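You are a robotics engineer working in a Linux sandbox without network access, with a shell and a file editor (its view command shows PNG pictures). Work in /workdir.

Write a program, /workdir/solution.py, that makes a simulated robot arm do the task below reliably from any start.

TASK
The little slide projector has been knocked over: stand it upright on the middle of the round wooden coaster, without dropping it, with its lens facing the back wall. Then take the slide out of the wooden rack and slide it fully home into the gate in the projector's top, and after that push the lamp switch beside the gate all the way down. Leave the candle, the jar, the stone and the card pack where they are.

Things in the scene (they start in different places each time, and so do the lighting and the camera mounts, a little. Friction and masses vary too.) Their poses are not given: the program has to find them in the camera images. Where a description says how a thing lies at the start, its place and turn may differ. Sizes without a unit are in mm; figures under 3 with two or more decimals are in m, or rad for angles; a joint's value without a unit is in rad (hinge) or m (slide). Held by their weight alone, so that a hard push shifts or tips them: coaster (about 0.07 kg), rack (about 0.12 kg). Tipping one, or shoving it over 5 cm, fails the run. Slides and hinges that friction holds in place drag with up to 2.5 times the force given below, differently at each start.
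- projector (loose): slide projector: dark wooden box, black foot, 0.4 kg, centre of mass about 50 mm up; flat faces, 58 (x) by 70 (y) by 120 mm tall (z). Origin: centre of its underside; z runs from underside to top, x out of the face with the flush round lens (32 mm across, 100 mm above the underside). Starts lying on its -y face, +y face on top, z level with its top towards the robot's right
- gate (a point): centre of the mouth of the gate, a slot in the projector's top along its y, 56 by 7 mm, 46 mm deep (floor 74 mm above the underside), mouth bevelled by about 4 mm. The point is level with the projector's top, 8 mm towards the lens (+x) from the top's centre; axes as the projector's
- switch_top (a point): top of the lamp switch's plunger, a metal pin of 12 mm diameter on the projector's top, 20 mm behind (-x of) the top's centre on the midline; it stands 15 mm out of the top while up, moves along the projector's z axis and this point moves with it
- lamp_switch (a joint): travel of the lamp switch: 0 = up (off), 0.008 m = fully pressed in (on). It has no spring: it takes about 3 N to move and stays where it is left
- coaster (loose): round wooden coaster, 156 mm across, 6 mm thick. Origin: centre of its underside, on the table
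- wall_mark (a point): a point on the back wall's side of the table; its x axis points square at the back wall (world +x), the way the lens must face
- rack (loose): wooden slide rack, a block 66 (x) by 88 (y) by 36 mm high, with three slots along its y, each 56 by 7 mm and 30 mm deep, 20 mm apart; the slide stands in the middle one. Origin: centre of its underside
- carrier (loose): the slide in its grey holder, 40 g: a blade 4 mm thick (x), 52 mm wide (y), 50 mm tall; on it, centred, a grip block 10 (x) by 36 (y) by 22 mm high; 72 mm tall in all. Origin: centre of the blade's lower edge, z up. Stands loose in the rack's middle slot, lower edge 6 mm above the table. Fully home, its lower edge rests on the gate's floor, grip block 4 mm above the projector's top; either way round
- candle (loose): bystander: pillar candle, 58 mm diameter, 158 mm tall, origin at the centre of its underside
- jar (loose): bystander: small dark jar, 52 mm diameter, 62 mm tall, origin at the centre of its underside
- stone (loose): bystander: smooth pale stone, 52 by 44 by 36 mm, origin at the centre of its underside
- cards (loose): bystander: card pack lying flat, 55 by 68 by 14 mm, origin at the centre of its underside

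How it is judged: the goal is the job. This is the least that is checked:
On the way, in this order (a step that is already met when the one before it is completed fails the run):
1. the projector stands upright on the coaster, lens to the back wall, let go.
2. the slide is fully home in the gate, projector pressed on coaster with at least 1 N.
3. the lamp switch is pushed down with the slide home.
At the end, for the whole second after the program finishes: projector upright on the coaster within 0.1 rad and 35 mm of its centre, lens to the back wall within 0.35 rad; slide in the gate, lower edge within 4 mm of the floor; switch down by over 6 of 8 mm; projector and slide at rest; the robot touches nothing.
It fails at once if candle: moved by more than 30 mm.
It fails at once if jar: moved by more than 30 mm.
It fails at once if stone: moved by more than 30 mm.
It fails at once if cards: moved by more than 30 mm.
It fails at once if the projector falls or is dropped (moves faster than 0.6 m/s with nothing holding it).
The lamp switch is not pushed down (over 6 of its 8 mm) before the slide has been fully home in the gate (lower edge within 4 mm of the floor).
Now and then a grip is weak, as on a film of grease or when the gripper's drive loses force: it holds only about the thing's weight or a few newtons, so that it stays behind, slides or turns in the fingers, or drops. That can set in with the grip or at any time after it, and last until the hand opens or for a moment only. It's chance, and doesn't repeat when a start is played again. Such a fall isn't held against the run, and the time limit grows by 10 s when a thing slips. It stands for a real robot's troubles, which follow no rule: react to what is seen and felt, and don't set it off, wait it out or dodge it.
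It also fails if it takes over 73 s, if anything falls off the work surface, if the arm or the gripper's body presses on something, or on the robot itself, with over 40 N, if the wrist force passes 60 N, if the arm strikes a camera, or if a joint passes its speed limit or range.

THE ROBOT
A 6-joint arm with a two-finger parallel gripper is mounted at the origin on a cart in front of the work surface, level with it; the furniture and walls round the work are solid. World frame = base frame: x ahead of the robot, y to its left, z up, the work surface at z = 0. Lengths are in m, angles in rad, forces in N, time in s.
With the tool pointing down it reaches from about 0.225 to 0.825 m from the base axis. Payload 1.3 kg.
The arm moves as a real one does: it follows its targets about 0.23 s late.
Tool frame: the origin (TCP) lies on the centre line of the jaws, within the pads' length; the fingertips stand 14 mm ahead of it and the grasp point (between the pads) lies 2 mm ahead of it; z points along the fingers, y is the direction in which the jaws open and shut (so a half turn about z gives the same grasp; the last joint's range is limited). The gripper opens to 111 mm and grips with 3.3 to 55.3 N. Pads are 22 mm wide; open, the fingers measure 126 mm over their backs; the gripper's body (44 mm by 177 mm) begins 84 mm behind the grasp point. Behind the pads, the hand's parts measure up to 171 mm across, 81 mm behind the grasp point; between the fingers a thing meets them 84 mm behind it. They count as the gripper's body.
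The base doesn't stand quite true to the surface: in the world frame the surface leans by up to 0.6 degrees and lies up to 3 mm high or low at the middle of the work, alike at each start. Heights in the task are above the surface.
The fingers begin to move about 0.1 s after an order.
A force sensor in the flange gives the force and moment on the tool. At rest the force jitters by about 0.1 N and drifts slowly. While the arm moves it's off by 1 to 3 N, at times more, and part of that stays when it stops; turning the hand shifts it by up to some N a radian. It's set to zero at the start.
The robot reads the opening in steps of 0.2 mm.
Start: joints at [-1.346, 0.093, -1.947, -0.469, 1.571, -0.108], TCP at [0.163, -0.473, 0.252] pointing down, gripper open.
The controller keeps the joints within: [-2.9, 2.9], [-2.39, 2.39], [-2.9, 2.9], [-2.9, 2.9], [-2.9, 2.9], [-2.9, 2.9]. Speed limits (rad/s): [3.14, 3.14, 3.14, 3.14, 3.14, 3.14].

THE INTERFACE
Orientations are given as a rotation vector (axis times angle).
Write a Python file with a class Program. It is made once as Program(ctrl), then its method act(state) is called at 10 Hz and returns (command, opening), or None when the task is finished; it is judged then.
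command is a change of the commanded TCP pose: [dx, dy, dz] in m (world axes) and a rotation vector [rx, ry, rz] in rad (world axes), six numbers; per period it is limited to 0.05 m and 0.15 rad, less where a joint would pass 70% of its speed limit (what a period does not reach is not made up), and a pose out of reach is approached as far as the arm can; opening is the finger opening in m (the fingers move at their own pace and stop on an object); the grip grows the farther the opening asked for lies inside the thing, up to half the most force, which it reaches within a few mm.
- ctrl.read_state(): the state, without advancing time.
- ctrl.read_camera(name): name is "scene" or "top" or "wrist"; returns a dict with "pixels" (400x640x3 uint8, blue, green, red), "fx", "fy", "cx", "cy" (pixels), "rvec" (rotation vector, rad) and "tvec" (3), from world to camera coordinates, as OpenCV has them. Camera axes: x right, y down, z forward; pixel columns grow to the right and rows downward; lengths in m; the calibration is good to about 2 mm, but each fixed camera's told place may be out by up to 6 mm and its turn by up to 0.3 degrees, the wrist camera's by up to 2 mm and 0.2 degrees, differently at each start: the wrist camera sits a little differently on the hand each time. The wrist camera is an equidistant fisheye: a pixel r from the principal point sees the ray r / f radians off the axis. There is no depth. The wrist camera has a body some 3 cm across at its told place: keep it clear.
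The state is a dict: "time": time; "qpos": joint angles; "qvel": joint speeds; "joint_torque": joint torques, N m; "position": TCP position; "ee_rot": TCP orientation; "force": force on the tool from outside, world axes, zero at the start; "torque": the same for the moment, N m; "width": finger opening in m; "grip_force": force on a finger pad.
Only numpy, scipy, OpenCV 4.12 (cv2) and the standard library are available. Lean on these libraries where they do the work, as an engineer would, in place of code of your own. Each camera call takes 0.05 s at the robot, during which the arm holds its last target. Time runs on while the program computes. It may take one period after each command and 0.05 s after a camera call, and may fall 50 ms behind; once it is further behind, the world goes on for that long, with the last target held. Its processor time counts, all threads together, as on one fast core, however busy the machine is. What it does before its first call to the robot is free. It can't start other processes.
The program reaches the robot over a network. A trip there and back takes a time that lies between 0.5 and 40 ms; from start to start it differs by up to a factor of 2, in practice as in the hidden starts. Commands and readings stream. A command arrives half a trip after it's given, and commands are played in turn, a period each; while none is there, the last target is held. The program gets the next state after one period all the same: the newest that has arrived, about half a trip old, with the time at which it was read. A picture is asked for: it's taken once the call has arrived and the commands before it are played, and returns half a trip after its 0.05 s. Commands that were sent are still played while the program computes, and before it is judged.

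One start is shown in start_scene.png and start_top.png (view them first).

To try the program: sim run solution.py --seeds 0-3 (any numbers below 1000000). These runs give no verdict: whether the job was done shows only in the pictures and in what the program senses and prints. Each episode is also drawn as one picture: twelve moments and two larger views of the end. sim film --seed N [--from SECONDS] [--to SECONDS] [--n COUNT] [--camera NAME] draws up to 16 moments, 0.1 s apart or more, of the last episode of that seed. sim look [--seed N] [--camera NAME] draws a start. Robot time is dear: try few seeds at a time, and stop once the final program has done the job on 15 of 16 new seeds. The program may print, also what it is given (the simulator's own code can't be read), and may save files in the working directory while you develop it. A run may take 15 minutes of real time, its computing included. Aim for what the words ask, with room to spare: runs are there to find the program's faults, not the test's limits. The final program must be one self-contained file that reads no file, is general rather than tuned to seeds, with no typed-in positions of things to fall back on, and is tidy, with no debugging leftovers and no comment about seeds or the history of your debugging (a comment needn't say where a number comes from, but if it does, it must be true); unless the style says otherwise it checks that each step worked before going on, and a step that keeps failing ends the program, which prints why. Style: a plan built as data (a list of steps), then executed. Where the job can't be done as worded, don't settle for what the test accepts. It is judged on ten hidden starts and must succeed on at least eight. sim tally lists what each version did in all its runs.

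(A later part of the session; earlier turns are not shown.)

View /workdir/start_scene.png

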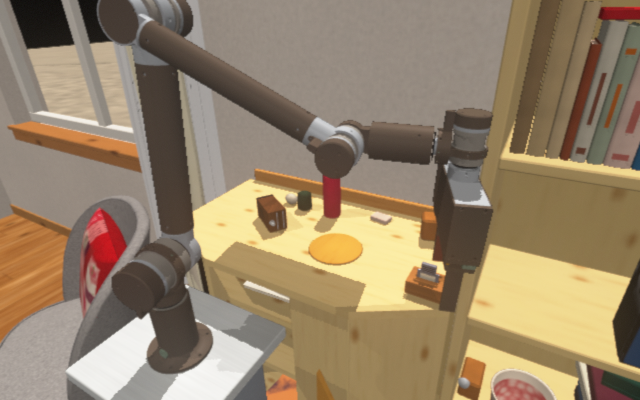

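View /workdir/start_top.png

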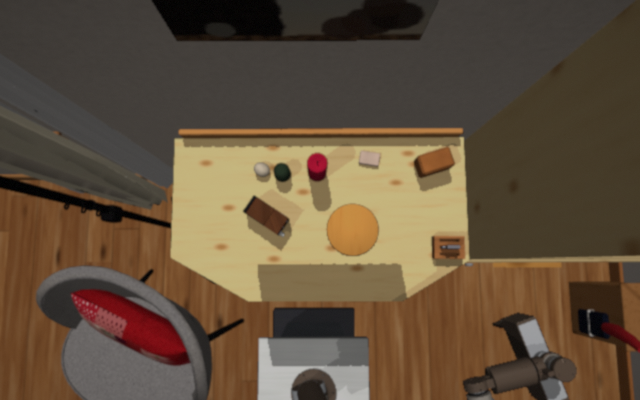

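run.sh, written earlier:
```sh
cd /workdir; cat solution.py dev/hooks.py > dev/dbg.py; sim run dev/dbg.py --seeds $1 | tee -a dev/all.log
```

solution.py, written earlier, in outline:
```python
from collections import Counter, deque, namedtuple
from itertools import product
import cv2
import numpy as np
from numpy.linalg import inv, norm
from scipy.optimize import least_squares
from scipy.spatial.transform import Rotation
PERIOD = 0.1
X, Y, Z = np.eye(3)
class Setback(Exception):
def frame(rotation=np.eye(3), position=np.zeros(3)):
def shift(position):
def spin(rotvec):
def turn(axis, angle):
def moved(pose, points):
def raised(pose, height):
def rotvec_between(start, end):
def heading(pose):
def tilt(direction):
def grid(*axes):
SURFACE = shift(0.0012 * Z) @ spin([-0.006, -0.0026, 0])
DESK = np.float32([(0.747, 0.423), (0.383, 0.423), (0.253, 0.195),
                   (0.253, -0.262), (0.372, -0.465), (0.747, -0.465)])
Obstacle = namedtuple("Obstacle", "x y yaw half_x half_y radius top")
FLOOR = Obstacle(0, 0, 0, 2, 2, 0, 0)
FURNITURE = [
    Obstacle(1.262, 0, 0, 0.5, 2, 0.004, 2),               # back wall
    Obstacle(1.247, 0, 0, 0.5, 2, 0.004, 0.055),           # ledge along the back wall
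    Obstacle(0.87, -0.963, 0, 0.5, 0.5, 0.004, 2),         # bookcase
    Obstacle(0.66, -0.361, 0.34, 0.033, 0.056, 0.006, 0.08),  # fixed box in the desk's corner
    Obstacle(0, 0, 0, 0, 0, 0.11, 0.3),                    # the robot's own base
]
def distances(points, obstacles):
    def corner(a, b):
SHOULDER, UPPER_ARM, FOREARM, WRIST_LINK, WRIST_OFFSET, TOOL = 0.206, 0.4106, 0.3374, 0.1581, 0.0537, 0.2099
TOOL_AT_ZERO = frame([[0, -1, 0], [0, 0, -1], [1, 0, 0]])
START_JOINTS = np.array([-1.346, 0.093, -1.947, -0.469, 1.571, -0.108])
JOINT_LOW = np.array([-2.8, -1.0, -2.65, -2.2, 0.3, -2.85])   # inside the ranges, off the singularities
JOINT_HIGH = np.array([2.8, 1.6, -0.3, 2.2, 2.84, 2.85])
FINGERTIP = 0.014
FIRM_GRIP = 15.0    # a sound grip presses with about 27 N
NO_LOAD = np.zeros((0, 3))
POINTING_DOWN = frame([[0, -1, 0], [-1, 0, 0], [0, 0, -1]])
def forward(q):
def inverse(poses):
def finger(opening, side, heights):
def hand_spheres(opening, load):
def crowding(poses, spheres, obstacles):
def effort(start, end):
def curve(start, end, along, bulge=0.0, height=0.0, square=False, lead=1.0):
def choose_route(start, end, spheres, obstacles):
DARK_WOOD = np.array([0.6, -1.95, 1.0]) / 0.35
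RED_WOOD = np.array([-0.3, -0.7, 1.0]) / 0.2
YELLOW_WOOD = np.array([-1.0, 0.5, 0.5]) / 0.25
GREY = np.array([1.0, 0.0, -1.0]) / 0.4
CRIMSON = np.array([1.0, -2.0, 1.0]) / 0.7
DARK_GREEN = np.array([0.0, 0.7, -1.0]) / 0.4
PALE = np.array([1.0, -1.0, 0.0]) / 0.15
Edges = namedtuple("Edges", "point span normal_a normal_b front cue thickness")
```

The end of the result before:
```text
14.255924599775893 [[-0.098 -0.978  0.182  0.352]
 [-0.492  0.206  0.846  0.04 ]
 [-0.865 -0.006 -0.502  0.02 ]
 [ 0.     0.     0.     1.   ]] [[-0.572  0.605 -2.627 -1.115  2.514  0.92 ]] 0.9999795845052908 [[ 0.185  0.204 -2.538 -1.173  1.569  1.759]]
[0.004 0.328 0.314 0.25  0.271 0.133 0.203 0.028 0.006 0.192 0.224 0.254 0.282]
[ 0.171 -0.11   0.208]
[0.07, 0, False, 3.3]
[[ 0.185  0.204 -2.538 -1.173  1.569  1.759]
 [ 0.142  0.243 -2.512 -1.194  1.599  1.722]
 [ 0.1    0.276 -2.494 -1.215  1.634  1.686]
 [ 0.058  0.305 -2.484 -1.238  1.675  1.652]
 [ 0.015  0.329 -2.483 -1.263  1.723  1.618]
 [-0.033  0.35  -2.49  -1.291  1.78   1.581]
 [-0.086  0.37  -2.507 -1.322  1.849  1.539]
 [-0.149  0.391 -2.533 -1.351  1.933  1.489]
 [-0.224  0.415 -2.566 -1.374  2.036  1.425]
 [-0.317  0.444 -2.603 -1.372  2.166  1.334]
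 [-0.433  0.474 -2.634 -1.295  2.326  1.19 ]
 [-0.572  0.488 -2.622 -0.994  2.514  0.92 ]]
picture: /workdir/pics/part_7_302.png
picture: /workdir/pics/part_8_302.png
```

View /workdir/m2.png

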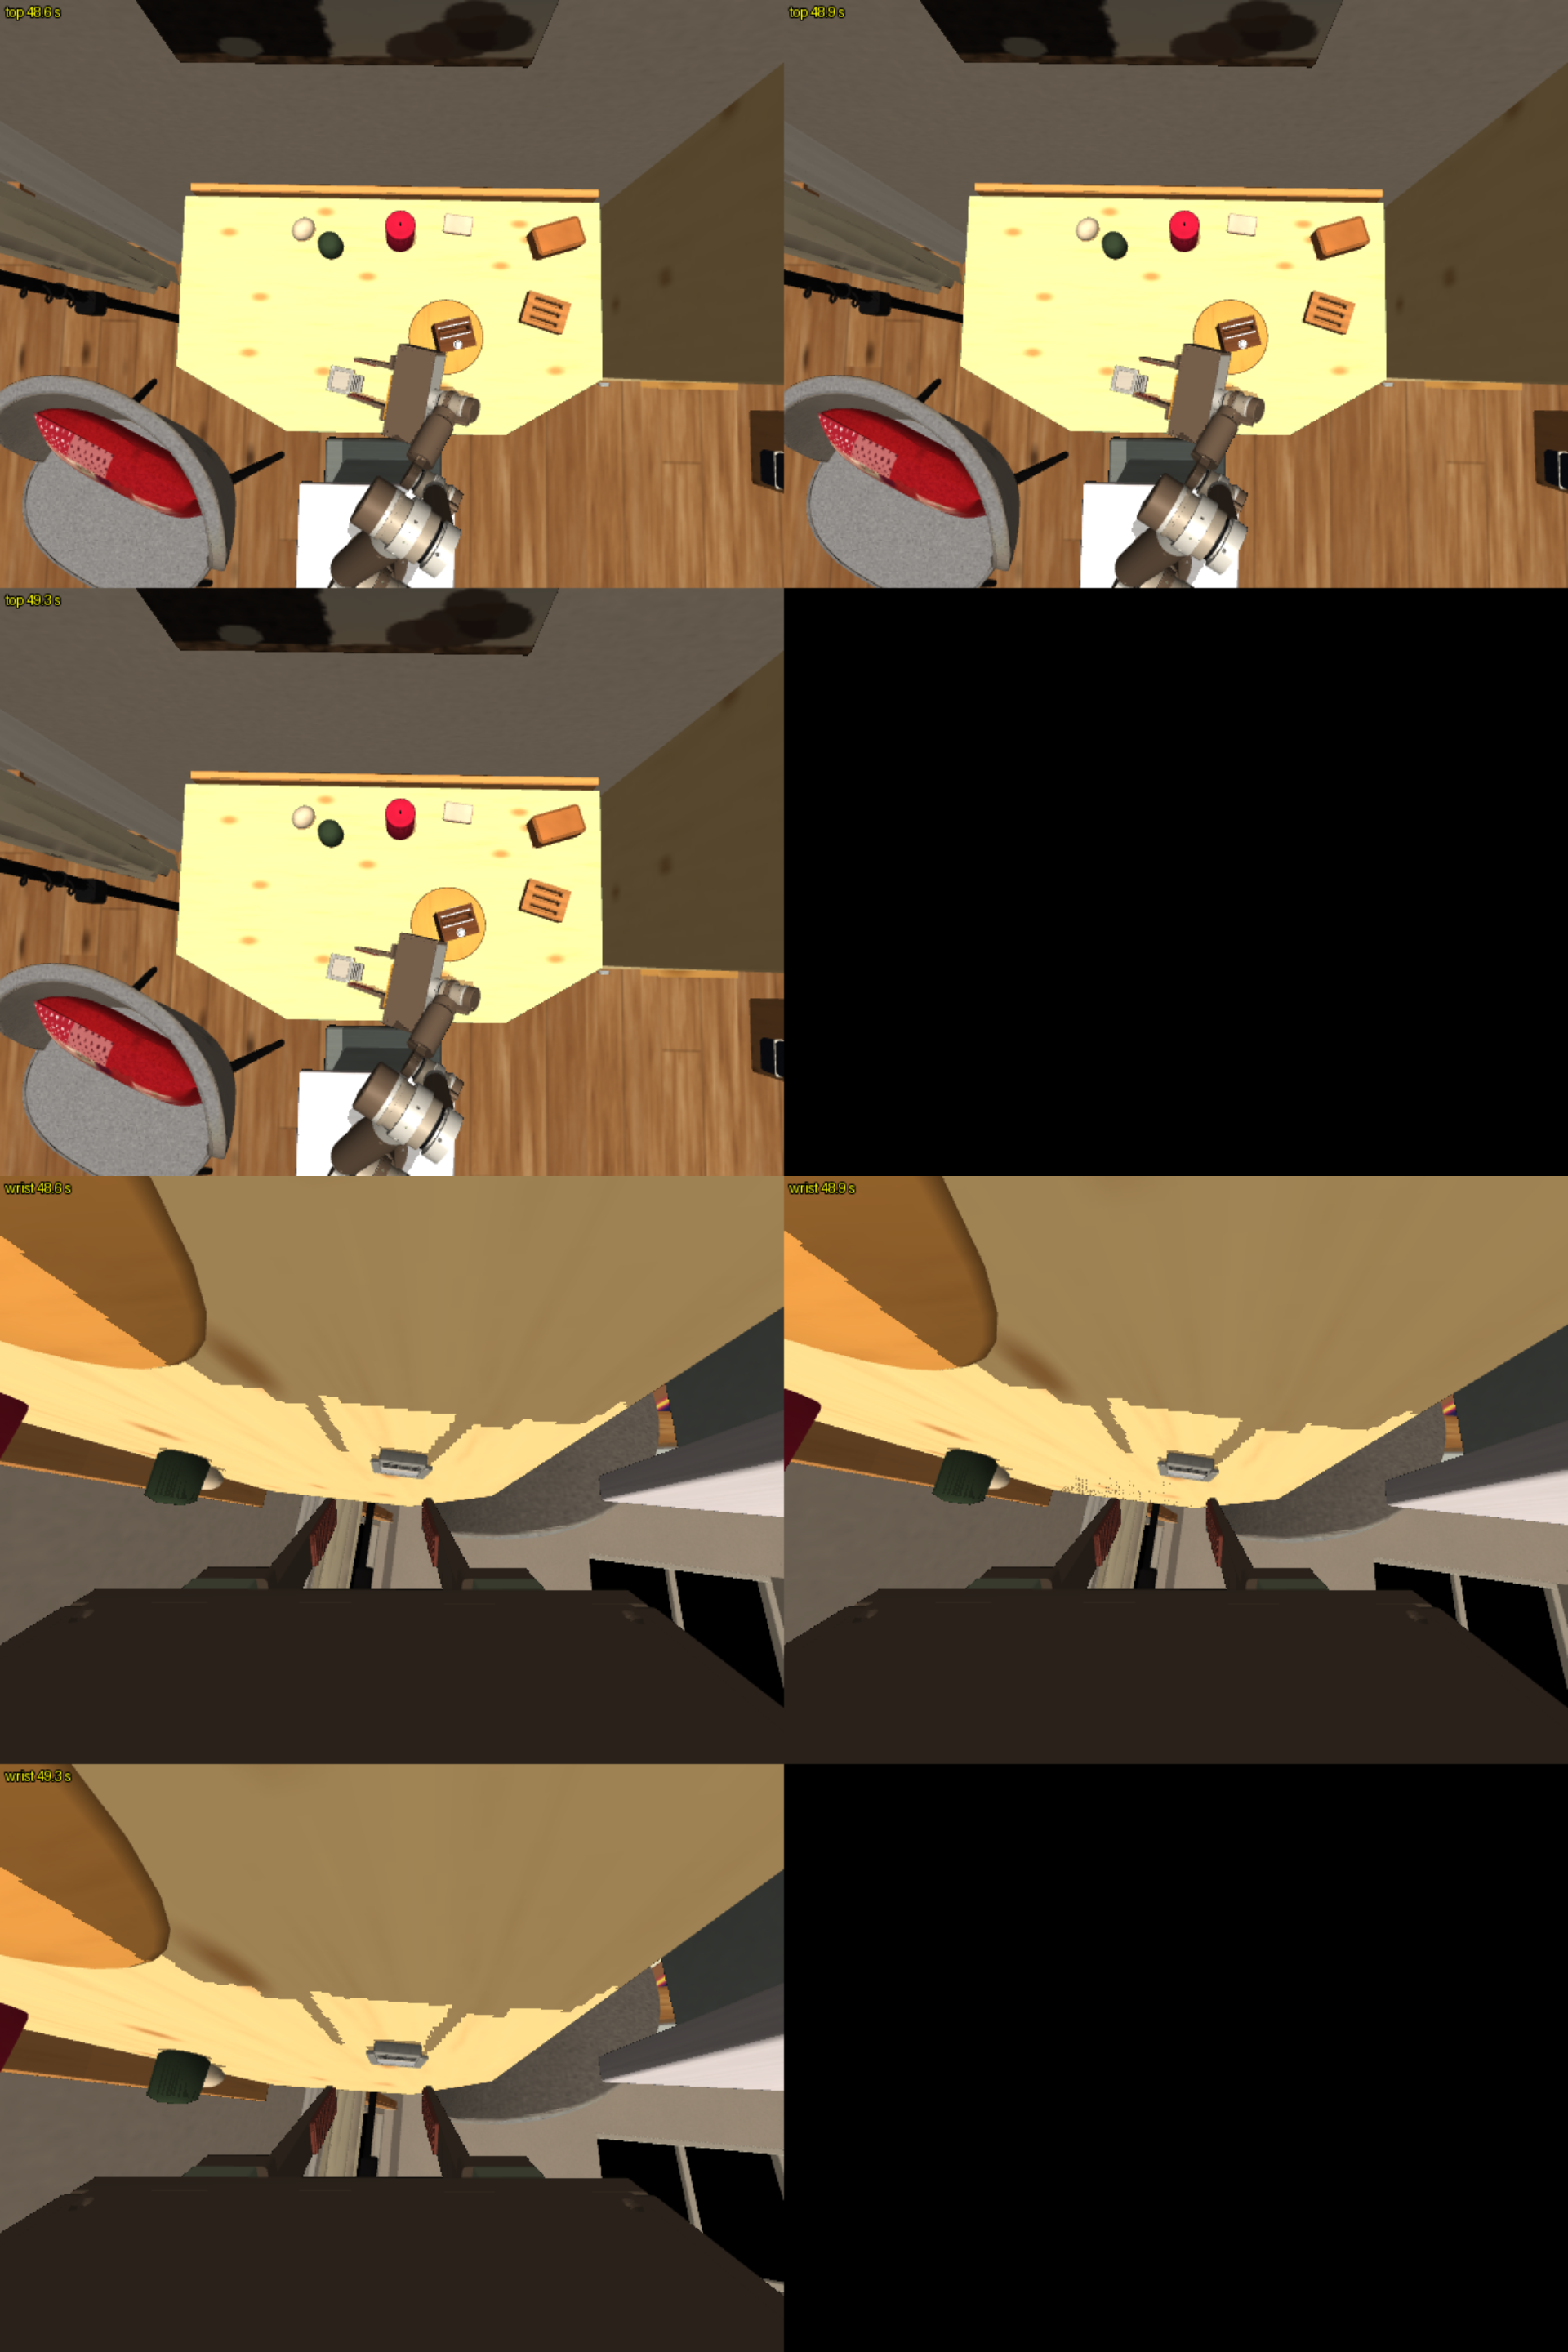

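```bash
cd /workdir; cat > dev/a7.py <<'E'
import sys,pickle;sys.path.insert(0,'/workdir')
from solution import *
log,ims=pickle.load(open('data/probe.pkl','rb'));o=[]
for n,k in(('scene',0),('scene',1),('scene',7),('top',6),('top',7),('top',8)):
    c,s=[(c,s) for m,c,s in ims if m==n][k];v=View(c);T=shift(s['position'])@spin(s['ee_rot']);f=4
    im=cv2.resize((255*(c['pixels']/255.)**.7).astype('uint8'),None,fx=f,fy=f,interpolation=cv2.INTER_CUBIC)
    for p in hand_spheres(s['width'],NO_LOAD):
        w=moved(T,p[None,:3]);cv2.circle(im,tuple(np.int32((v.project(w)[0]+.5)*f)),max(2,int(p[3]*f*v.focal[0]/norm(w-v.eye))) if p[3]>.01 else 2,(0,255,0),1)
    for w in moved(forward(s['qpos'])[1],grid((0,),(-0.03,WRIST_OFFSET),(0,-.1))):cv2.circle(im,tuple(np.int32((v.project(w)+.5)*f)),int(.055*f*v.focal[0]/norm(w-v.eye)),(255,0,0),1)
    x,y=np.int32(v.project(moved(T,np.array([[0,0,-.13]]))[0])*f);im=cv2.copyMakeBorder(im,400,400,400,400,0);o.append(im[y+20:y+780,x+40:x+680])
cv2.imwrite('m.png',np.vstack([np.hstack(o[:3]),np.hstack(o[3:])]))
E
python3 dev/a7.py
```

View /workdir/m.png

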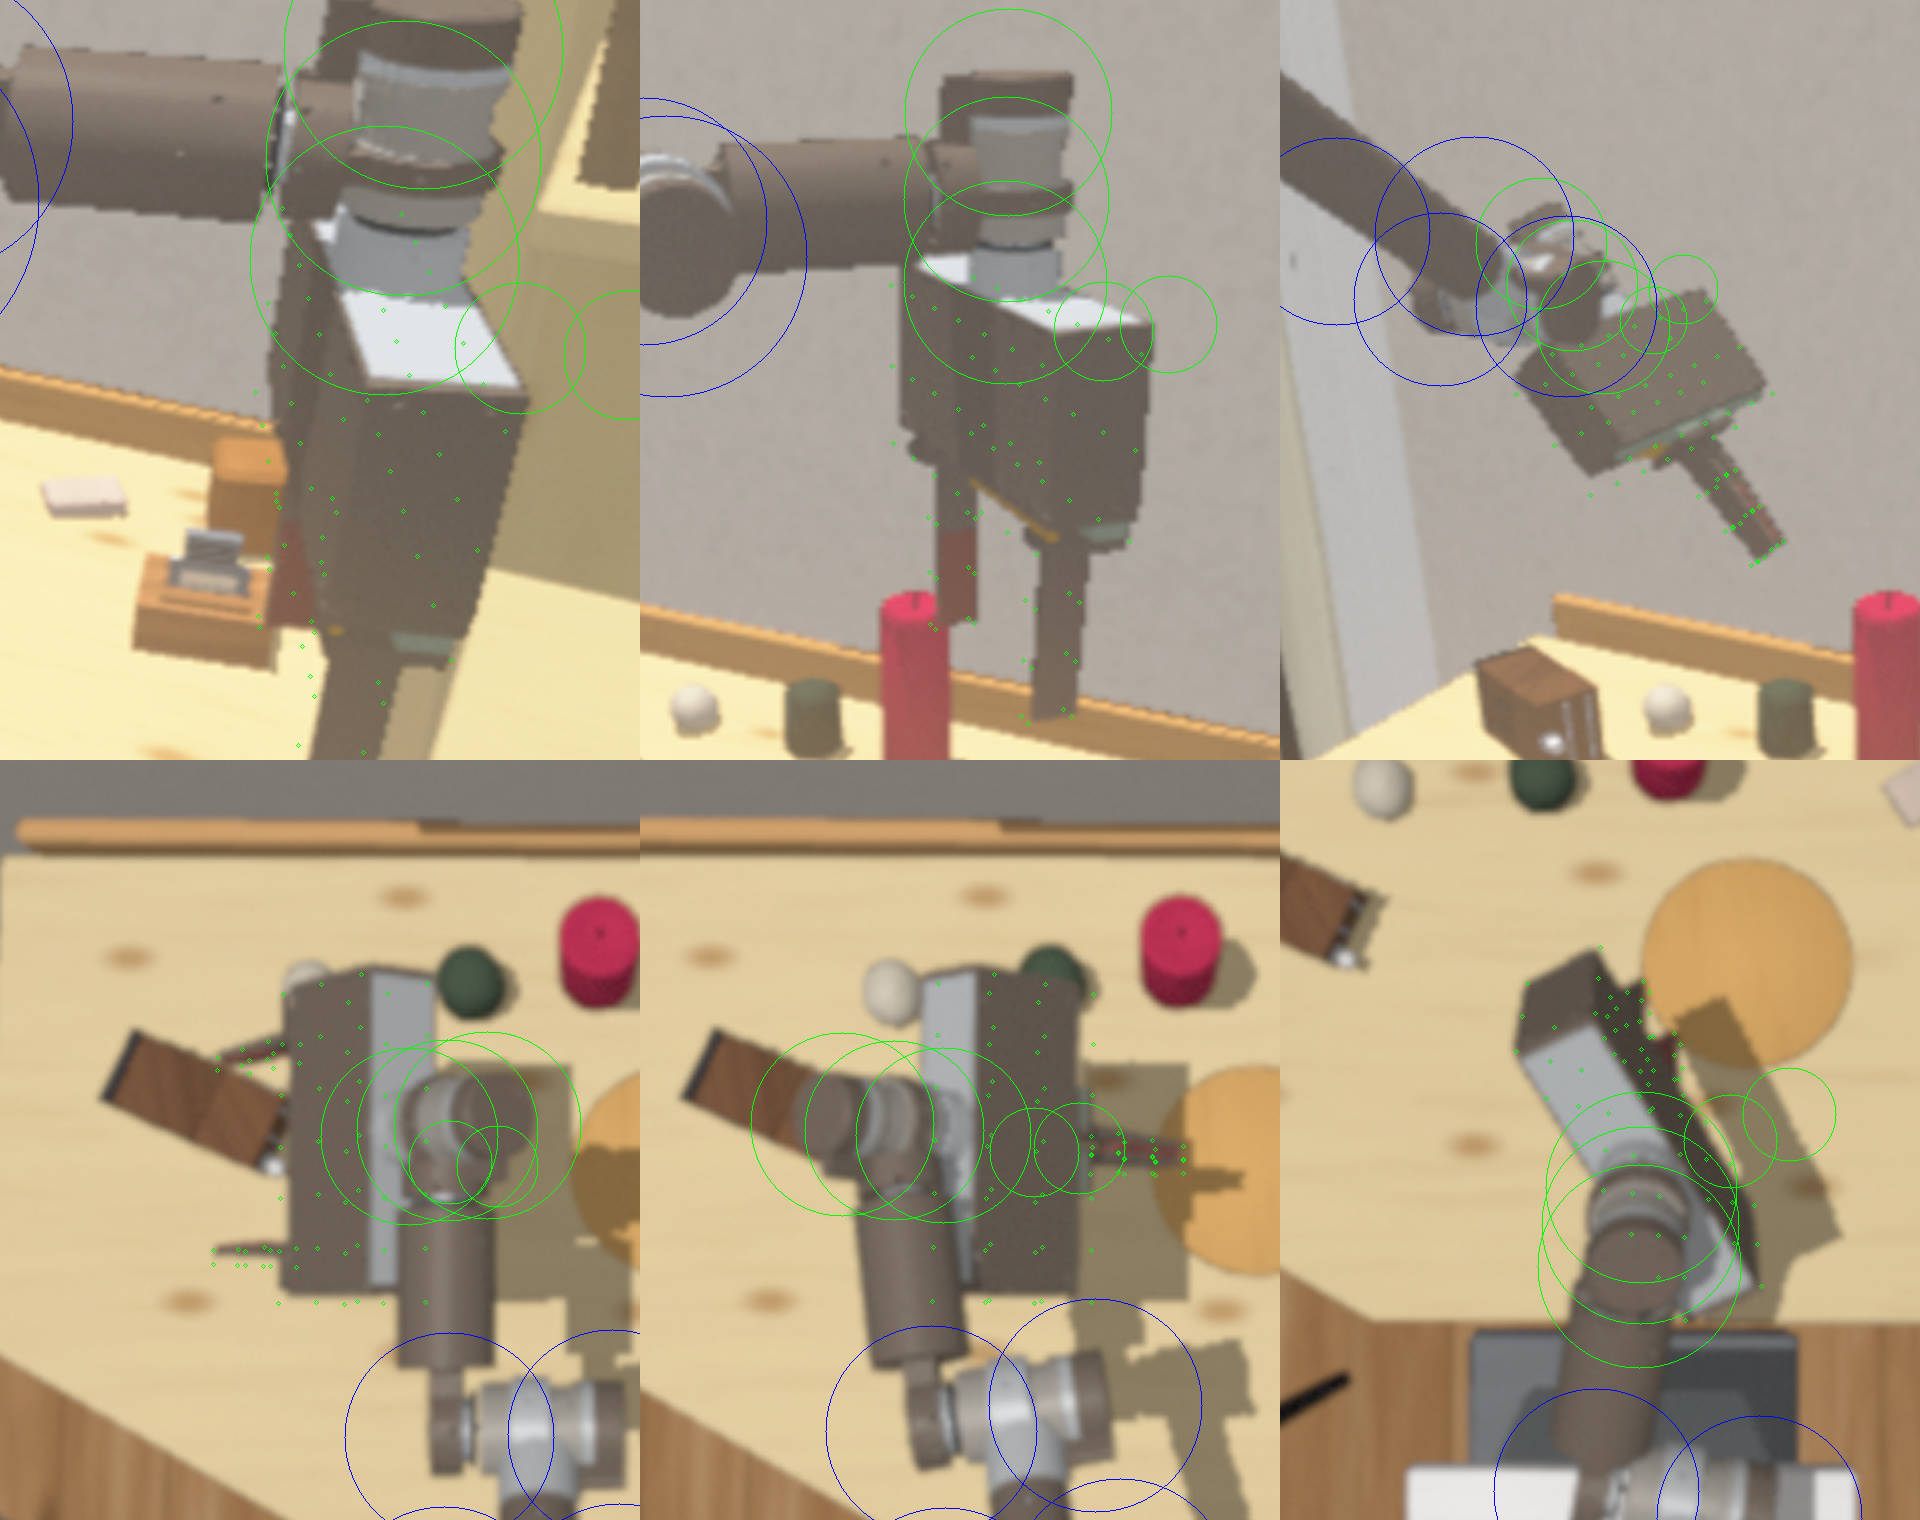

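```bash
cd /workdir && cat -n solution.py | sed -n 1,560p
```

```bash
cd /workdir && cat -n solution.py | sed -n 560,860p
```

```bash
cd /workdir && cat -n solution.py | sed -n 860,1200p; ls dev data; cat dev/t4.py dev/run.sh dev/hooks.py dev/show.py
```

```text
     1	"""Stand the slide projector on the coaster, load the slide and switch the lamp on.
     2	
     3	The job is the list PLAN at the end of this file; Program executes it step by step.
     4	Things are found by fitting their outlines to the pictures, grasps and routes are
     5	chosen with a collision model of the arm, and every contact is made under a force guard.
     6	Poses are 4x4 matrices in the world frame; units are m, rad, N and s.
     7	"""
     8	from collections import Counter, deque, namedtuple
     9	from itertools import product
    10	
    11	import cv2
    12	import numpy as np
    13	from numpy.linalg import inv, norm
    14	from scipy.optimize import least_squares
    15	from scipy.spatial.transform import Rotation
    16	
    17	cv2.setNumThreads(1)
    18	
    19	PERIOD = 0.1
    20	X, Y, Z = np.eye(3)
    21	
    22	
    23	class Setback(Exception):
    24	    """A step did not work; the message says why."""
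    25	
    26	
    27	# ---------------------------------------------------------------- poses
    28	
    29	def frame(rotation=np.eye(3), position=np.zeros(3)):
    30	    rotation, position = np.asarray(rotation), np.asarray(position)
    31	    pose = np.zeros(np.broadcast_shapes(rotation.shape[:-2], position.shape[:-1]) + (4, 4))
    32	    pose[..., :3, :3], pose[..., :3, 3], pose[..., 3, 3] = rotation, position, 1
    33	    return pose
    34	
    35	
    36	def shift(position):
    37	    return frame(position=position)
    38	
    39	
    40	def spin(rotvec):
    41	    return frame(Rotation.from_rotvec(rotvec).as_matrix())
    42	
    43	
    44	def turn(axis, angle):
    45	    return spin(np.multiply.outer(angle, axis))
    46	
    47	
    48	def moved(pose, points):
    49	    return points @ np.swapaxes(pose[..., :3, :3], -1, -2) + pose[..., None, :3, 3]
    50	
    51	
    52	def raised(pose, height):
    53	    return shift(height * Z) @ pose
    54	
    55	
    56	def rotvec_between(start, end):
    57	    return Rotation.from_matrix(end[..., :3, :3] @ np.swapaxes(start[..., :3, :3], -1, -2)).as_rotvec()
    58	
    59	
    60	def heading(pose):
    61	    return np.arctan2(pose[1, 0], pose[0, 0])
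    62	
    63	
    64	def tilt(direction):
    65	    return np.arccos(np.clip(direction[..., 2], -1, 1))
    66	
    67	
    68	def grid(*axes):
    69	    return np.array(list(product(*axes)), float)
    70	
    71	
    72	# ---------------------------------------------------------------- the work cell
    73	
    74	# The work surface in the base frame, measured by touching it at three places.
    75	SURFACE = shift(0.0012 * Z) @ spin([-0.006, -0.0026, 0])
    76	# The desk's outline and the furniture round it, which are the same at every start.
    77	DESK = np.float32([(0.747, 0.423), (0.383, 0.423), (0.253, 0.195),
    78	                   (0.253, -0.262), (0.372, -0.465), (0.747, -0.465)])
    79	
    80	# An obstacle is an upright prism over a turned rectangle that is grown by a radius.
    81	Obstacle = namedtuple("Obstacle", "x y yaw half_x half_y radius top")
    82	FLOOR = Obstacle(0, 0, 0, 2, 2, 0, 0)
    83	FURNITURE = [
    84	    Obstacle(1.262, 0, 0, 0.5, 2, 0.004, 2),               # back wall
    85	    Obstacle(1.247, 0, 0, 0.5, 2, 0.004, 0.055),           # ledge along the back wall
    86	    Obstacle(0.87, -0.963, 0, 0.5, 0.5, 0.004, 2),         # bookcase
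    87	    Obstacle(0.66, -0.361, 0.34, 0.033, 0.056, 0.006, 0.08),  # fixed box in the desk's corner
    88	    Obstacle(0, 0, 0, 0, 0, 0.11, 0.3),                    # the robot's own base
    89	]
    90	
    91	
    92	def distances(points, obstacles):
    93	    """Signed distances from points (..., 3) to each obstacle: (..., obstacles)."""
    94	    x, y, yaw, half_x, half_y, radius, top = np.float32(obstacles).T
    95	    points = np.float32(points)
    96	    dx, dy, up = points[..., :1] - x, points[..., 1:2] - y, points[..., 2:] - top
    97	
    98	    def corner(a, b):
    99	        return np.sqrt(np.maximum(a, 0) ** 2 + np.maximum(b, 0) ** 2) + np.minimum(np.maximum(a, b), 0)
   100	
   101	    cos, sin = np.cos(yaw), np.sin(yaw)
   102	    return corner(corner(abs(cos * dx + sin * dy) - half_x, abs(cos * dy - sin * dx) - half_y) - radius, up)
   103	
   104	
   105	# ---------------------------------------------------------------- the robot's geometry
   106	
   107	SHOULDER, UPPER_ARM, FOREARM, WRIST_LINK, WRIST_OFFSET, TOOL = 0.206, 0.4106, 0.3374, 0.1581, 0.0537, 0.2099
   108	TOOL_AT_ZERO = frame([[0, -1, 0], [0, 0, -1], [1, 0, 0]])
   109	START_JOINTS = np.array([-1.346, 0.093, -1.947, -0.469, 1.571, -0.108])
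   110	JOINT_LOW = np.array([-2.8, -1.0, -2.65, -2.2, 0.3, -2.85])   # inside the ranges, off the singularities
   111	JOINT_HIGH = np.array([2.8, 1.6, -0.3, 2.2, 2.84, 2.85])
   112	FINGERTIP = 0.014
   113	FIRM_GRIP = 15.0    # a sound grip presses with about 27 N
   114	NO_LOAD = np.zeros((0, 3))
   115	POINTING_DOWN = frame([[0, -1, 0], [-1, 0, 0], [0, 0, -1]])
   116	
   117	
   118	def forward(q):
   119	    """Frames of the elbow, of joint 4 and of the tool."""
   120	    q = np.moveaxis(q, -1, 0)
   121	    elbow = turn(Z, q[0]) @ shift(SHOULDER * Z) @ turn(Y, q[1]) @ shift(UPPER_ARM * Z)
   122	    fourth = elbow @ turn(Y, -q[2]) @ shift(FOREARM * Z)
   123	    wrist = fourth @ turn(Y, q[3]) @ shift([0, WRIST_OFFSET, WRIST_LINK]) @ turn(Z, q[4]) @ turn(Y, -q[5])
   124	    return elbow, fourth, wrist @ TOOL_AT_ZERO @ shift(TOOL * Z)
   125	
   126	
   127	def inverse(poses):
   128	    """Joint angles on the arm's branch for tool poses (n, 4, 4)."""
   129	    x, y, z = (poses[:, :3, 3] - TOOL * poses[:, :3, 2]).T
   130	    reach = np.sqrt(np.maximum(x * x + y * y - WRIST_OFFSET ** 2, 0))
   131	    q1 = np.arctan2(y, x) - np.arctan2(WRIST_OFFSET, reach)
   132	    hand = turn(Z, -q1) @ poses
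   133	    pitch = np.arctan2(-hand[:, 2, 2], hand[:, 0, 2])
   134	    q5 = np.arccos(np.clip(-hand[:, 1, 2], -1, 1))
   135	    q6 = np.arctan2(-hand[:, 1, 0], -hand[:, 1, 1])
   136	    out, up = reach - WRIST_LINK * np.sin(pitch), z - SHOULDER - WRIST_LINK * np.cos(pitch)
   137	    bend = np.arccos(np.clip((out ** 2 + up ** 2 - UPPER_ARM ** 2 - FOREARM ** 2) / (2 * UPPER_ARM * FOREARM), -1, 1))
   138	    q2 = np.arctan2(out, up) - np.arctan2(FOREARM * np.sin(bend), UPPER_ARM + FOREARM * np.cos(bend))
   139	    return np.stack([q1, q2, -bend, pitch - q2 - bend, q5, q6], 1)
   140	
   141	
   142	def finger(opening, side, heights):
   143	    """Points along the four long edges of one finger, in the tool frame."""
   144	    return np.array([(x, side * (opening / 2 + outer * (0.008 + 0.05 * (FINGERTIP - z))), z)
   145	                     for x, outer, z in product((-0.011, 0.011), (0, 1), heights)])
   146	
   147	
   148	def hand_spheres(opening, load):
   149	    """Rows (x, y, z, radius) in the tool frame that cover the hand and the points `load` it carries."""
   150	    heights = (FINGERTIP, -0.015, -0.045)
   151	    groups = [(grid((-0.022, 0.022), np.linspace(-0.088, 0.088, 7), (-0.08, -0.12, -0.16)), 0.005),
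   152	              (finger(opening, 1, heights), 0), (finger(opening, -1, heights), 0),
   153	              (grid((0.045, 0.078), (0.01,), (-0.151,)), 0.024),         # camera and its bracket
   154	              (grid((0,), (0,), (-0.175, -TOOL, -0.245)), 0.048),        # wrist
   155	              (load, 0.002)]
   156	    return np.vstack([np.c_[points, np.full(len(points), radius)] for points, radius in groups])
   157	
   158	
   159	def crowding(poses, spheres, obstacles):
   160	    """Cost of each tool pose: 0 with room all round, more near obstacles or limits, inf if impossible."""
   161	    q = inverse(poses)
   162	    elbow, fourth, _ = forward(q)
   163	    arm = np.concatenate([moved(fourth, grid((0,), (-0.03, WRIST_OFFSET), (0, -0.1))), elbow[:, None, :3, 3]], 1)
   164	    points = np.concatenate([moved(poses, spheres[:, :3]), arm], 1)
   165	    radii = np.r_[spheres[:, 3], np.full(arm.shape[1], 0.055)]
   166	    room = (distances(points, obstacles) - radii[:, None]).min(1)
   167	    slack = np.minimum(q - JOINT_LOW, JOINT_HIGH - q)
   168	    wanted = np.where([obstacle == FLOOR for obstacle in obstacles], 0.015, 0.03)
   169	    cost = 5.5 * (np.maximum(1 - room / wanted, 0) ** 2).sum(1) + (np.maximum(1 - slack / 0.25, 0) ** 2).sum(1)
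   170	    return np.where((room.min(1) < -0.002) | (slack.min(1) < 0), np.inf, cost)
   171	
   172	
   173	def effort(start, end):
   174	    """Rough time needed between tool poses."""
   175	    return abs(inverse(end.reshape(-1, 4, 4)) - inverse(start.reshape(-1, 4, 4))).max(1) / 1.5
   176	
   177	
   178	def curve(start, end, along, bulge=0.0, height=0.0, square=False, lead=1.0):
   179	    """Tool poses at the fractions `along` of a Bezier curve.
   180	
   181	    The curve bulges along x and rises towards `height`, steeply at both ends if `square`.
   182	    The hand turns early if lead < 1 and late if lead > 1.
   183	    """
   184	    a, b = start[:3, 3], end[:3, 3]
   185	    handles = np.array([a, b] if square else [(2 * a + b) / 3, (a + 2 * b) / 3]) + bulge * X
   186	    handles[:, 2] = np.maximum(handles[:, 2], height)
   187	    s = along[:, None]
   188	    position = (1 - s) ** 3 * a + 3 * s * (1 - s) * ((1 - s) * handles[0] + s * handles[1]) + s ** 3 * b
   189	    s = s / (s + lead * (1 - s))
   190	    q_start, q_end = inverse(np.array([start, end]))
   191	    if abs(q_end[5] - q_start[5]) > 1.5:    # the shortest turn might cross the last joint's limit
   192	        attitude = forward(q_start + s * (q_end - q_start))[2]
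   193	    else:
   194	        attitude = spin(s * rotvec_between(start, end)) @ start
   195	    return frame(attitude[:, :3, :3], position)
   196	
   197	
   198	def choose_route(start, end, spheres, obstacles):
   199	    """Shape of the shortest curve between two tool poses that keeps well clear of everything, or None."""
   200	    lowest = min(start[2, 3], end[2, 3])
   201	    options = sorted((3 * abs(bulge) + 5 * max(height - lowest, 0) + 0.15 * square + 0.1 * (lead != 1),
   202	                      bulge, height, square, lead)
   203	                     for bulge, height, square, lead in product(
   204	                         (0, -0.07, -0.14, -0.22, 0.07), (0, lowest + 0.03, 0.22, 0.32), (False, True), (1, 0.3, 3.3)))
   205	    along = np.linspace(0, 1, 8 + int(norm(end[:3, 3] - start[:3, 3]) / 0.035 + 4 * effort(start, end)[0]))
   206	    at_ends = np.minimum(crowding(np.array([start, end]), spheres, obstacles), 8)
   207	    best_cost, best = np.inf, None
   208	    for detour, *shape in options:
   209	        if detour >= best_cost:
   210	            break
   211	        poses = curve(start, end, along, *shape)
   212	        # Close to an end, the crowding of that end can't be helped.
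   213	        from_ends = norm(poses[1:-1, None, :3, 3] - poses[[0, -1], :3, 3], axis=2)
   214	        excused = (at_ends * np.clip(1.2 - from_ends / 0.08, 0, 1)).max(1)
   215	        cost = detour + max((crowding(poses[1:-1], spheres, obstacles) - excused).max(), 0)
   216	        if cost < best_cost and abs(np.diff(inverse(poses), axis=0)).max() < 1.5:
   217	            best_cost, best = cost, shape
   218	    return best
   219	
   220	
   221	# ---------------------------------------------------------------- shapes of the things
   222	
   223	# A cue is a weighting of log(blue, green, red) that is about 1 higher on a thing than around it.
   224	# Weights that sum to zero make it blind to shadows.
   225	DARK_WOOD = np.array([0.6, -1.95, 1.0]) / 0.35
   226	RED_WOOD = np.array([-0.3, -0.7, 1.0]) / 0.2
   227	YELLOW_WOOD = np.array([-1.0, 0.5, 0.5]) / 0.25
   228	GREY = np.array([1.0, 0.0, -1.0]) / 0.4
   229	CRIMSON = np.array([1.0, -2.0, 1.0]) / 0.7
   230	DARK_GREEN = np.array([0.0, 0.7, -1.0]) / 0.4
   231	PALE = np.array([1.0, -1.0, 0.0]) / 0.15
   232	
   233	# Each row of an Edges table is a short piece of an edge, with the normals of the two faces that meet there.
   234	# `front` is the normal of a flat marking, which shows only from that side, and zero for a solid part.
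   235	Edges = namedtuple("Edges", "point span normal_a normal_b front cue thickness")
   236	
   237	
   238	def prism(corners, bottom, top, cue, place=np.eye(4), spacing=0.008):
   239	    """Edges of a prism over a convex, anticlockwise polygon."""
   240	    corners = np.c_[corners, np.zeros(len(corners))]
   241	    following = np.roll(corners, -1, 0)
   242	    normals = np.cross(following - corners, Z)
   243	    normals /= norm(normals, axis=1, keepdims=True)
   244	    thickness = min(cv2.minAreaRect(np.float32(corners[:, :2]))[1])
   245	    rows = []
   246	    for a, b, side, previous in zip(corners, following, normals, np.roll(normals, 1, 0)):
   247	        for begin, end, normal in ((a + bottom * Z, b + bottom * Z, -Z), (a + top * Z, b + top * Z, Z),
   248	                                   (a + bottom * Z, a + top * Z, previous)):
   249	            count = int(np.ceil(norm(end - begin) / spacing))
   250	            span = (end - begin) / count
   251	            rows += [(begin + (i + 0.5) * span, span, side, normal) for i in range(count)]
   252	    point, span, normal_a, normal_b = np.swapaxes(rows, 0, 1) @ place[:3, :3].T
   253	    front = place[:3, 2] * (top - bottom < 0.002)
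   254	    return Edges(point + place[:3, 3], span, normal_a, normal_b, np.tile(front, (len(rows), 1)),
   255	                 np.tile(cue, (len(rows), 1)), np.full(len(rows), thickness))
   256	
   257	
   258	def rectangle(size_x, size_y, x=0.0, y=0.0):
   259	    return np.array([(-1, -1), (1, -1), (1, 1), (-1, 1)]) * (size_x / 2, size_y / 2) + (x, y)
   260	
   261	
   262	def circle(diameter, x=0.0, y=0.0, sides=12):
   263	    angles = np.arange(sides) * 2 * np.pi / sides
   264	    return diameter / 2 * np.c_[np.cos(angles), np.sin(angles)] + (x, y)
   265	
   266	
   267	class Shape:
   268	    """A thing's bounding size, its visible parts and the boxes (size x, size y, bottom, top) that can hide them."""
   269	
   270	    def __init__(self, size, cue, is_round=False, parts=None, details=(), solids=()):
   271	        self.size, self.cue, self.is_round = np.array(size), cue, is_round
   272	        self.centre = size[2] / 2 * Z
   273	        footprint = circle(size[0], sides=24 if size[0] > 0.1 else 12) if is_round else rectangle(*size[:2])
   274	        self.rough = prism(footprint, 0, size[2], cue, spacing=0.04 if is_round else max(size) / 4)
   275	        parts = parts or [prism(footprint, 0, size[2], cue)]
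   276	        self.edges = Edges(*map(np.concatenate, zip(*parts, *details)))
   277	        self.solids = solids
   278	        self.hull = grid((-0.5, 0, 0.5), (-0.5, 0, 0.5), np.linspace(0, 1, 4)) * size
   279	
   280	    def middle(self, pose):
   281	        return moved(pose, self.centre[None])[..., 0, :]
   282	
   283	    def resting(self, x, y, yaw=0.0, face=np.eye(4), level=0.0):
< truncated lines 284-332 >
....066, 0.088, RACK_TOP), RED_WOOD),
   333	    "coaster": Shape((0.156, 0.156, COASTER_TOP), YELLOW_WOOD, is_round=True),
   334	    "candle": Shape((0.058, 0.058, 0.158), CRIMSON, is_round=True),
   335	    "jar": Shape((0.052, 0.052, 0.062), DARK_GREEN, is_round=True),
   336	    "cards": Shape((0.042, 0.055, 0.014), PALE),    # as it shows in pictures; MARGINS makes up the rest
   337	    "stone": Shape((0.048, 0.048, 0.036), PALE, is_round=True),
   338	}
   339	LOADED_RACK = Shape(SHAPES["rack"].size, RED_WOOD,
   340	                    details=[prism(rectangle(0.01, 0.036), 0.056, RACK_FLOOR + SLIDE_TOP, GREY)] * 2)
   341	MARGINS = {"candle": 0.005, "jar": 0.005, "stone": 0.007, "cards": 0.012}
   342	UPRIGHT, ON_Y_FACE, ON_X_FACE = np.eye(4), turn(X, np.pi / 2), turn(Y, np.pi / 2)
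   343	# Where the slide can stand, in the frame of the thing that has the slot.
   344	IN_GATE = shift([GATE_X, 0, GATE_FLOOR])
   345	SLOTS = {"rack": [shift([x, 0, RACK_FLOOR]) for x in (0, -0.02, 0.02)], "projector": [IN_GATE]}
   346	
   347	# pose: the tool in the thing's frame; width: of the thing between the pads; cost: how much it is disliked.
   348	Grasp = namedtuple("Grasp", "pose width cost")
   349	Transfer = namedtuple("Transfer", "cost grasp goal")
   350	
   351	
   352	def tool_frame(approach, jaws, position):
   353	    return frame(np.c_[np.cross(jaws, approach), jaws, approach], position)
   354	
   355	
   356	def projector_grasps():
   357	    """Across either pair of sides, from any slant; best just above the centre of mass, so that it hangs upright."""
   358	    extremes = np.vstack([SHAPES["projector"].hull, grid((-0.026, -0.014), (-0.006, 0.006), (SWITCH_UP,))])
   359	    for (height, cost), (jaws, across, width), sign, slant in product(
   360	            ((0.065, 0), (0.035, 3), (0.085, 4)), ((X, Y, 0.058), (Y, X, 0.07)), (1, -1),
   361	            np.radians(np.arange(-150, 151, 7.5))):
   362	        pose = tool_frame(-np.cos(slant) * Z - np.sin(slant) * across, sign * jaws, height * Z)
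   363	        clears_palm = moved(inv(pose), extremes)[:, 2].min() > -0.075
   364	        camera_sees_top = pose[2, 0] > -0.01
   365	        if clears_palm:
   366	            yield Grasp(pose, width, cost + 0.3 * (width > 0.06) + 0.8 * (not camera_sees_top))
   367	
   368	
   369	def slide_grasps():
   370	    """By the grip block: from above, or slanted across its ends for a slide that lies flat."""
   371	    for sign in (1, -1):
   372	        for slant in (0, 0.22, -0.22, 0.44, -0.44):
   373	            approach = -np.cos(slant) * Z - np.sin(slant) * Y
   374	            yield Grasp(tool_frame(approach, sign * X, (0.066 + 0.008 * abs(slant)) * Z), 0.01, 7 * abs(slant))
   375	        yield Grasp(tool_frame(-Z, sign * Y, 0.066 * Z), 0.036, 4)
   376	        for side, slant in product((1, -1), np.radians([30, 37, 45, 55, 90, 120])):
   377	            approach = -np.cos(slant) * Z - side * np.sin(slant) * X
   378	            # One corner of the fingertips just clears the desk; the other, the projector's top or the blade.
   379	            height = 0.05 + 0.011 * np.sin(slant) if slant < 1.5 else 0.065
   380	            middle_of_tips = np.array([side * (0.011 * abs(np.cos(slant)) - 0.003), 0, height])
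   381	            yield Grasp(tool_frame(approach, sign * Y, middle_of_tips - FINGERTIP * approach), 0.036, 4)
   382	
   383	
   384	GRASPS = {"projector": list(projector_grasps()), "slide": list(slide_grasps())}
   385	
   386	
   387	# ---------------------------------------------------------------- seeing
   388	
   389	Fit = namedtuple("Fit", "pose score")
   390	SURE_FIT, GOOD_FIT, FAIR_FIT = 0.6, 0.55, 0.4
   391	# How far a pose may be out, along and about x, y and z.
   392	RESTING = np.array([0.02, 0.02, 0.001, 0.001, 0.001, 0.3])
   393	IN_SLOT = np.array([0.0015, 0.002, 0.001, 0.003, 0.05, 0.02])
   394	IN_HAND = np.array([0.003, 0.002, 0.002, 0.005, 0.02, 0.005])
   395	
   396	
   397	class View:
   398	    """One picture, with the means to fit shapes to it. Give `tool` and `opening` for the wrist camera."""
   399	
   400	    LOG = np.log(np.arange(256, dtype=np.float32) + 6)
   401	
   402	    def __init__(self, shot, tool=None, opening=0.0):
   403	        self.to_camera = shift(shot["tvec"]) @ spin(shot["rvec"])
   404	        self.eye = inv(self.to_camera)[:3, 3]
   405	        self.focal, self.principal = np.array([shot["fx"], shot["fy"]]), np.array([shot["cx"], shot["cy"]])
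   406	        self.tool = tool
   407	        visible = np.ones(shot["pixels"].shape[:2], np.uint8)
   408	        if tool is not None:
   409	            self.mask_hand(visible, opening)
   410	        colour = cv2.GaussianBlur(cv2.LUT(shot["pixels"], self.LOG), (3, 3), 0.7)
   411	        self.image = np.dstack([colour, np.float32(visible)])
   412	
   413	    def mask_hand(self, visible, opening):
   414	        def pixels(points):
   415	            return np.int32(np.round(self.project(moved(self.tool, points))))
   416	
   417	        for side in (1, -1):
   418	            cv2.fillConvexPoly(visible, cv2.convexHull(pixels(finger(opening, side, (FINGERTIP, -0.07)))), 0)
   419	        body = pixels(grid((0.011,), np.linspace(-0.2, 0.2, 21), (-0.066,)))
   420	        cv2.fillPoly(visible, [np.int32(np.vstack([body, (body[-1, 0], 2000), (body[0, 0], 2000)]))], 0)
   421	
   422	    def cover(self, shape, pose):
   423	        """Hide a thing that has been found, so that it can't be taken for another."""
   424	        hull = cv2.convexHull(np.int32(np.round(self.project(moved(pose, shape.edges.point)))))
   425	        cv2.fillConvexPoly(self.image, hull, 0)
   426	
   427	    def project(self, points):
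   428	        local = points @ self.to_camera[:3, :3].T + self.to_camera[:3, 3]
   429	        if self.tool is None:
   430	            scale = 1 / local[..., 2]
   431	        else:
   432	            off_axis = np.hypot(local[..., 0], local[..., 1]) + 1e-9
   433	            scale = np.arctan2(off_axis, local[..., 2]) / off_axis
   434	        return local[..., :2] * scale[..., None] * self.focal + self.principal
   435	
   436	    def sample(self, pixels):
   437	        """Log colours and visibility at pixels (..., 2)."""
   438	        count, row = pixels.size // 2, 1024
   439	        where = np.zeros((count // row + 1, row, 2), np.float32)
   440	        where.reshape(-1, 2)[:count] = pixels.reshape(-1, 2)
   441	        values = cv2.remap(self.image, where, None, cv2.INTER_LINEAR)
   442	        values = values.reshape(-1, 4)[:count].reshape(pixels.shape[:-1] + (4,))
   443	        return values[..., :3], values[..., 3] > 0.99
   444	
   445	    def shows_slide(self, pose):
   446	        """Whether there is grey, not wood, where the grip block of a slide in this pose would be."""
   447	        colour, seen = self.sample(self.project(moved(pose, grid((0,), (-0.012, 0, 0.012), (0.068,)))))
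   448	        return seen.any() and np.median(colour[seen] @ (1, 0, -1)) > -0.25
   449	
   450	    def outline(self, edges, solids, poses, above):
   451	        """The pieces of edge that lie on the outline for each pose, no lower than the height `above`.
   452	
   453	        Returns pose index, piece index, pixel, outward normal, length in pixels and pixels per metre.
   454	        """
   455	        eyes = np.einsum("nji,nj->ni", poses[:, :3, :3], self.eye - poses[:, :3, 3])
   456	        facing_a, facing_b = (eyes @ n.T > (edges.point * n).sum(1) for n in (edges.normal_a, edges.normal_b))
   457	        high = poses[:, 2, :3] @ edges.point.T + poses[:, 2, 3:] > above
   458	        sight = eyes - edges.point.mean(0)
   459	        in_front = sight @ edges.front.T >= 0.25 * np.outer(norm(sight, axis=1), norm(edges.front, axis=1))
   460	        which, piece = np.nonzero((facing_a != facing_b) & high & in_front)
   461	        for size_x, size_y, bottom, top in solids:
   462	            half = np.array([size_x, size_y, top - bottom]) / 2 - 0.0002
   463	            point, ray = edges.point[piece] - (top + bottom) / 2 * Z, eyes[which] - edges.point[piece] + 1e-9
   464	            ends = (-half - point) / ray, (half - point) / ray
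   465	            enter, leave = np.minimum(*ends).max(1), np.maximum(*ends).min(1)
   466	            same_colour = len(solids) > 1    # then an edge in front of a solid doesn't show either
   467	            shows = (enter > leave) | ((leave < 0) & (not same_colour))
   468	            which, piece = which[shows], piece[shows]
   469	        ray = eyes[which] - edges.point[piece]
   470	        depth = norm(ray, axis=1)
   471	        outward = np.cross(ray, edges.span[piece])
   472	        length = norm(outward, axis=1) + 1e-12
   473	        outward *= (np.sign((outward * (edges.normal_a + edges.normal_b)[piece]).sum(1)) / length)[:, None]
   474	        rotation = poses[which, :3, :3]
   475	        world = np.einsum("nij,nj->ni", rotation, edges.point[piece]) + poses[which, :3, 3]
   476	        pixel = self.project(world)
   477	        normal = self.project(world + 0.001 * np.einsum("nij,nj->ni", rotation, outward)) - pixel
   478	        normal /= norm(normal, axis=1, keepdims=True) + 1e-12
   479	        return which, piece, pixel, normal, length * self.focal[0] / depth ** 2, self.focal[0] / depth
   480	
   481	    def score(self, shape, poses, slack=0.0, rough=False, above=-1.0):
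   482	        """For each pose, the share of its outline that shows the right contrast, within `slack` metres."""
   483	        edges, solids = (shape.rough, ()) if rough else (shape.edges, shape.solids)
   484	        which, piece, pixel, normal, length, scale = self.outline(edges, solids, poses, above)
   485	        reach = np.maximum(slack * scale, 1.5)
   486	        inside, seen_in = self.sample(pixel - normal * np.minimum(reach, edges.thickness[piece] * scale / 2)[:, None])
   487	        outside, seen_out = self.sample(pixel + normal * reach[:, None])
   488	        contrast = np.tanh(1.5 * ((inside - outside) * edges.cue[piece]).sum(1))
   489	        seen = length * (seen_in & seen_out)
   490	        total, shown, whole = (np.bincount(which, w, len(poses)) for w in (seen * contrast, seen, length))
   491	        return total / (np.maximum(shown, 0.4 * whole) + 1e-9)
   492	
   493	    def refine(self, shape, pose, freedom, axes=None, reaches=(8, 4, 2), above=-1.0):
   494	        """Pull the outline onto the nearest edges in the picture.
   495	
   496	        freedom: the likely error of the pose along and about the axes of the frame `axes`.
   497	        """
   498	        axes = shift(shape.middle(pose)) if axes is None else axes
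   499	        in_axes, edges, change = inv(axes) @ pose, shape.edges, np.zeros(6)
   500	
   501	        def posed(change):
   502	            step = change * freedom
   503	            return axes @ frame(cv2.Rodrigues(step[3:])[0], step[:3]) @ in_axes
   504	
   505	        def misfit(change, points, found, normal, weight):
   506	            error = ((self.project(moved(posed(change), points)) - found) * normal).sum(1)
   507	            return np.r_[weight * error / (1 + (3 * error / reach) ** 2) ** 0.4, change]
   508	
   509	        for reach in reaches:
   510	            _, piece, pixel, normal, length, _ = self.outline(edges, shape.solids, posed(change)[None], above)
   511	            offsets = np.arange(-reach - 1, reach + 1.1, 0.25)
   512	            colour, seen = self.sample(pixel[:, None] + offsets[:, None] * normal[:, None])
   513	            cue = np.einsum("nkc,nc->nk", colour, edges.cue[piece])
   514	            fall, offsets = (cue[:, :-8] - cue[:, 8:]) * (seen[:, :-8] & seen[:, 8:]), offsets[4:-4]
   515	            best = (fall * (1 - 0.3 * (offsets / reach) ** 2)).argmax(1)
   516	            strength = np.clip(2 * fall[np.arange(len(best)), best] - 0.4, 0, 1)
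   517	            weight = strength * np.sqrt(np.minimum(length / 4, 1))
   518	            change = least_squares(misfit, change, method="lm", xtol=1e-3, ftol=1e-3, args=(
   519	                edges.point[piece], pixel + offsets[best, None] * normal, normal, weight)).x
   520	        pose = posed(change)
   521	        return Fit(pose, self.score(shape, pose[None], above=above)[0])
   522	
   523	    def search(self, shape, spots, faces, level=0.0, tries=3):
   524	        """Best fit of a thing that rests on one of `faces` (or a mirror image), centred near one of `spots`."""
   525	        middles = moved(SURFACE, np.c_[spots, np.full(len(spots), level + min(shape.size) / 2)])
   526	        colour, seen = self.sample(self.project(middles[:, None] + grid((-0.012, 0.012), (-0.012, 0.012), (0,))))
   527	        promise = np.where(seen.all(1), np.median(colour @ shape.cue, 1), -np.inf)
   528	        spots = spots[np.argsort(-promise)[:600 if shape.is_round else 300]]
   529	        yaws = [0.0] if shape.is_round else np.arange(12) * np.pi / 12
   530	        x, y, yaw = np.c_[np.repeat(spots, len(yaws), 0), np.tile(yaws, len(spots))].T
   531	        peaks = []
   532	        for face in faces:
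   533	            poses = shape.resting(x, y, yaw, face, level)
   534	            scores = self.score(shape, poses, 0.008, rough=True)
   535	            for _ in range(tries):
   536	                best = scores.argmax()
   537	                peaks.append(Fit(poses[best], scores[best]))
   538	                scores[(np.hypot(x - x[best], y - y[best]) < 0.025) & (abs(np.sin(yaw - yaw[best])) < 0.6)] = -1
   539	        peaks.sort(key=lambda peak: -peak.score)
   540	        return max((self.fit_any_way(shape, peak.pose) for peak in peaks[:tries + len(faces) - 1]),
   541	                   key=lambda fit: fit.score)
   542	
   543	    def fit_resting(self, shape, pose, within=0.01):
   544	        reach = int(np.clip(within * self.focal[0] / norm(self.eye - pose[:3, 3]), 4, 14))
   545	        fit = self.refine(shape, pose, RESTING, reaches=(reach, reach // 2 + 1, 2))
   546	        # The height it rests at is better known than the camera's, so that part of the fit is dropped.
   547	        return Fit(raised(fit.pose, pose[2, 3] - fit.pose[2, 3]), fit.score)
   548	
   549	    def fit_any_way(self, shape, pose):
   550	        """Refine a resting pose, and decide by the details which way round the thing is."""
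   551	        fit = self.fit_resting(shape, pose)
   552	        if not shape.solids:
   553	            return fit
   554	        mirrors = [mirror for mirror in shape.mirrored(fit.pose)[1:] if mirror[2, 2] > -0.5]
   555	        others = [self.fit_resting(shape, mirror, 0.004) for mirror in mirrors]
   556	        return max(fit, *others, key=lambda fit: fit.score)
   557	
   558	    def fit_in_hand(self, shape, expected):
   559	        """Fit a held thing: near the `expected` pose if it is there, else slid and turned between the pads."""
   560	        fit = self.refine(shape, expected, IN_HAND, self.tool)
```

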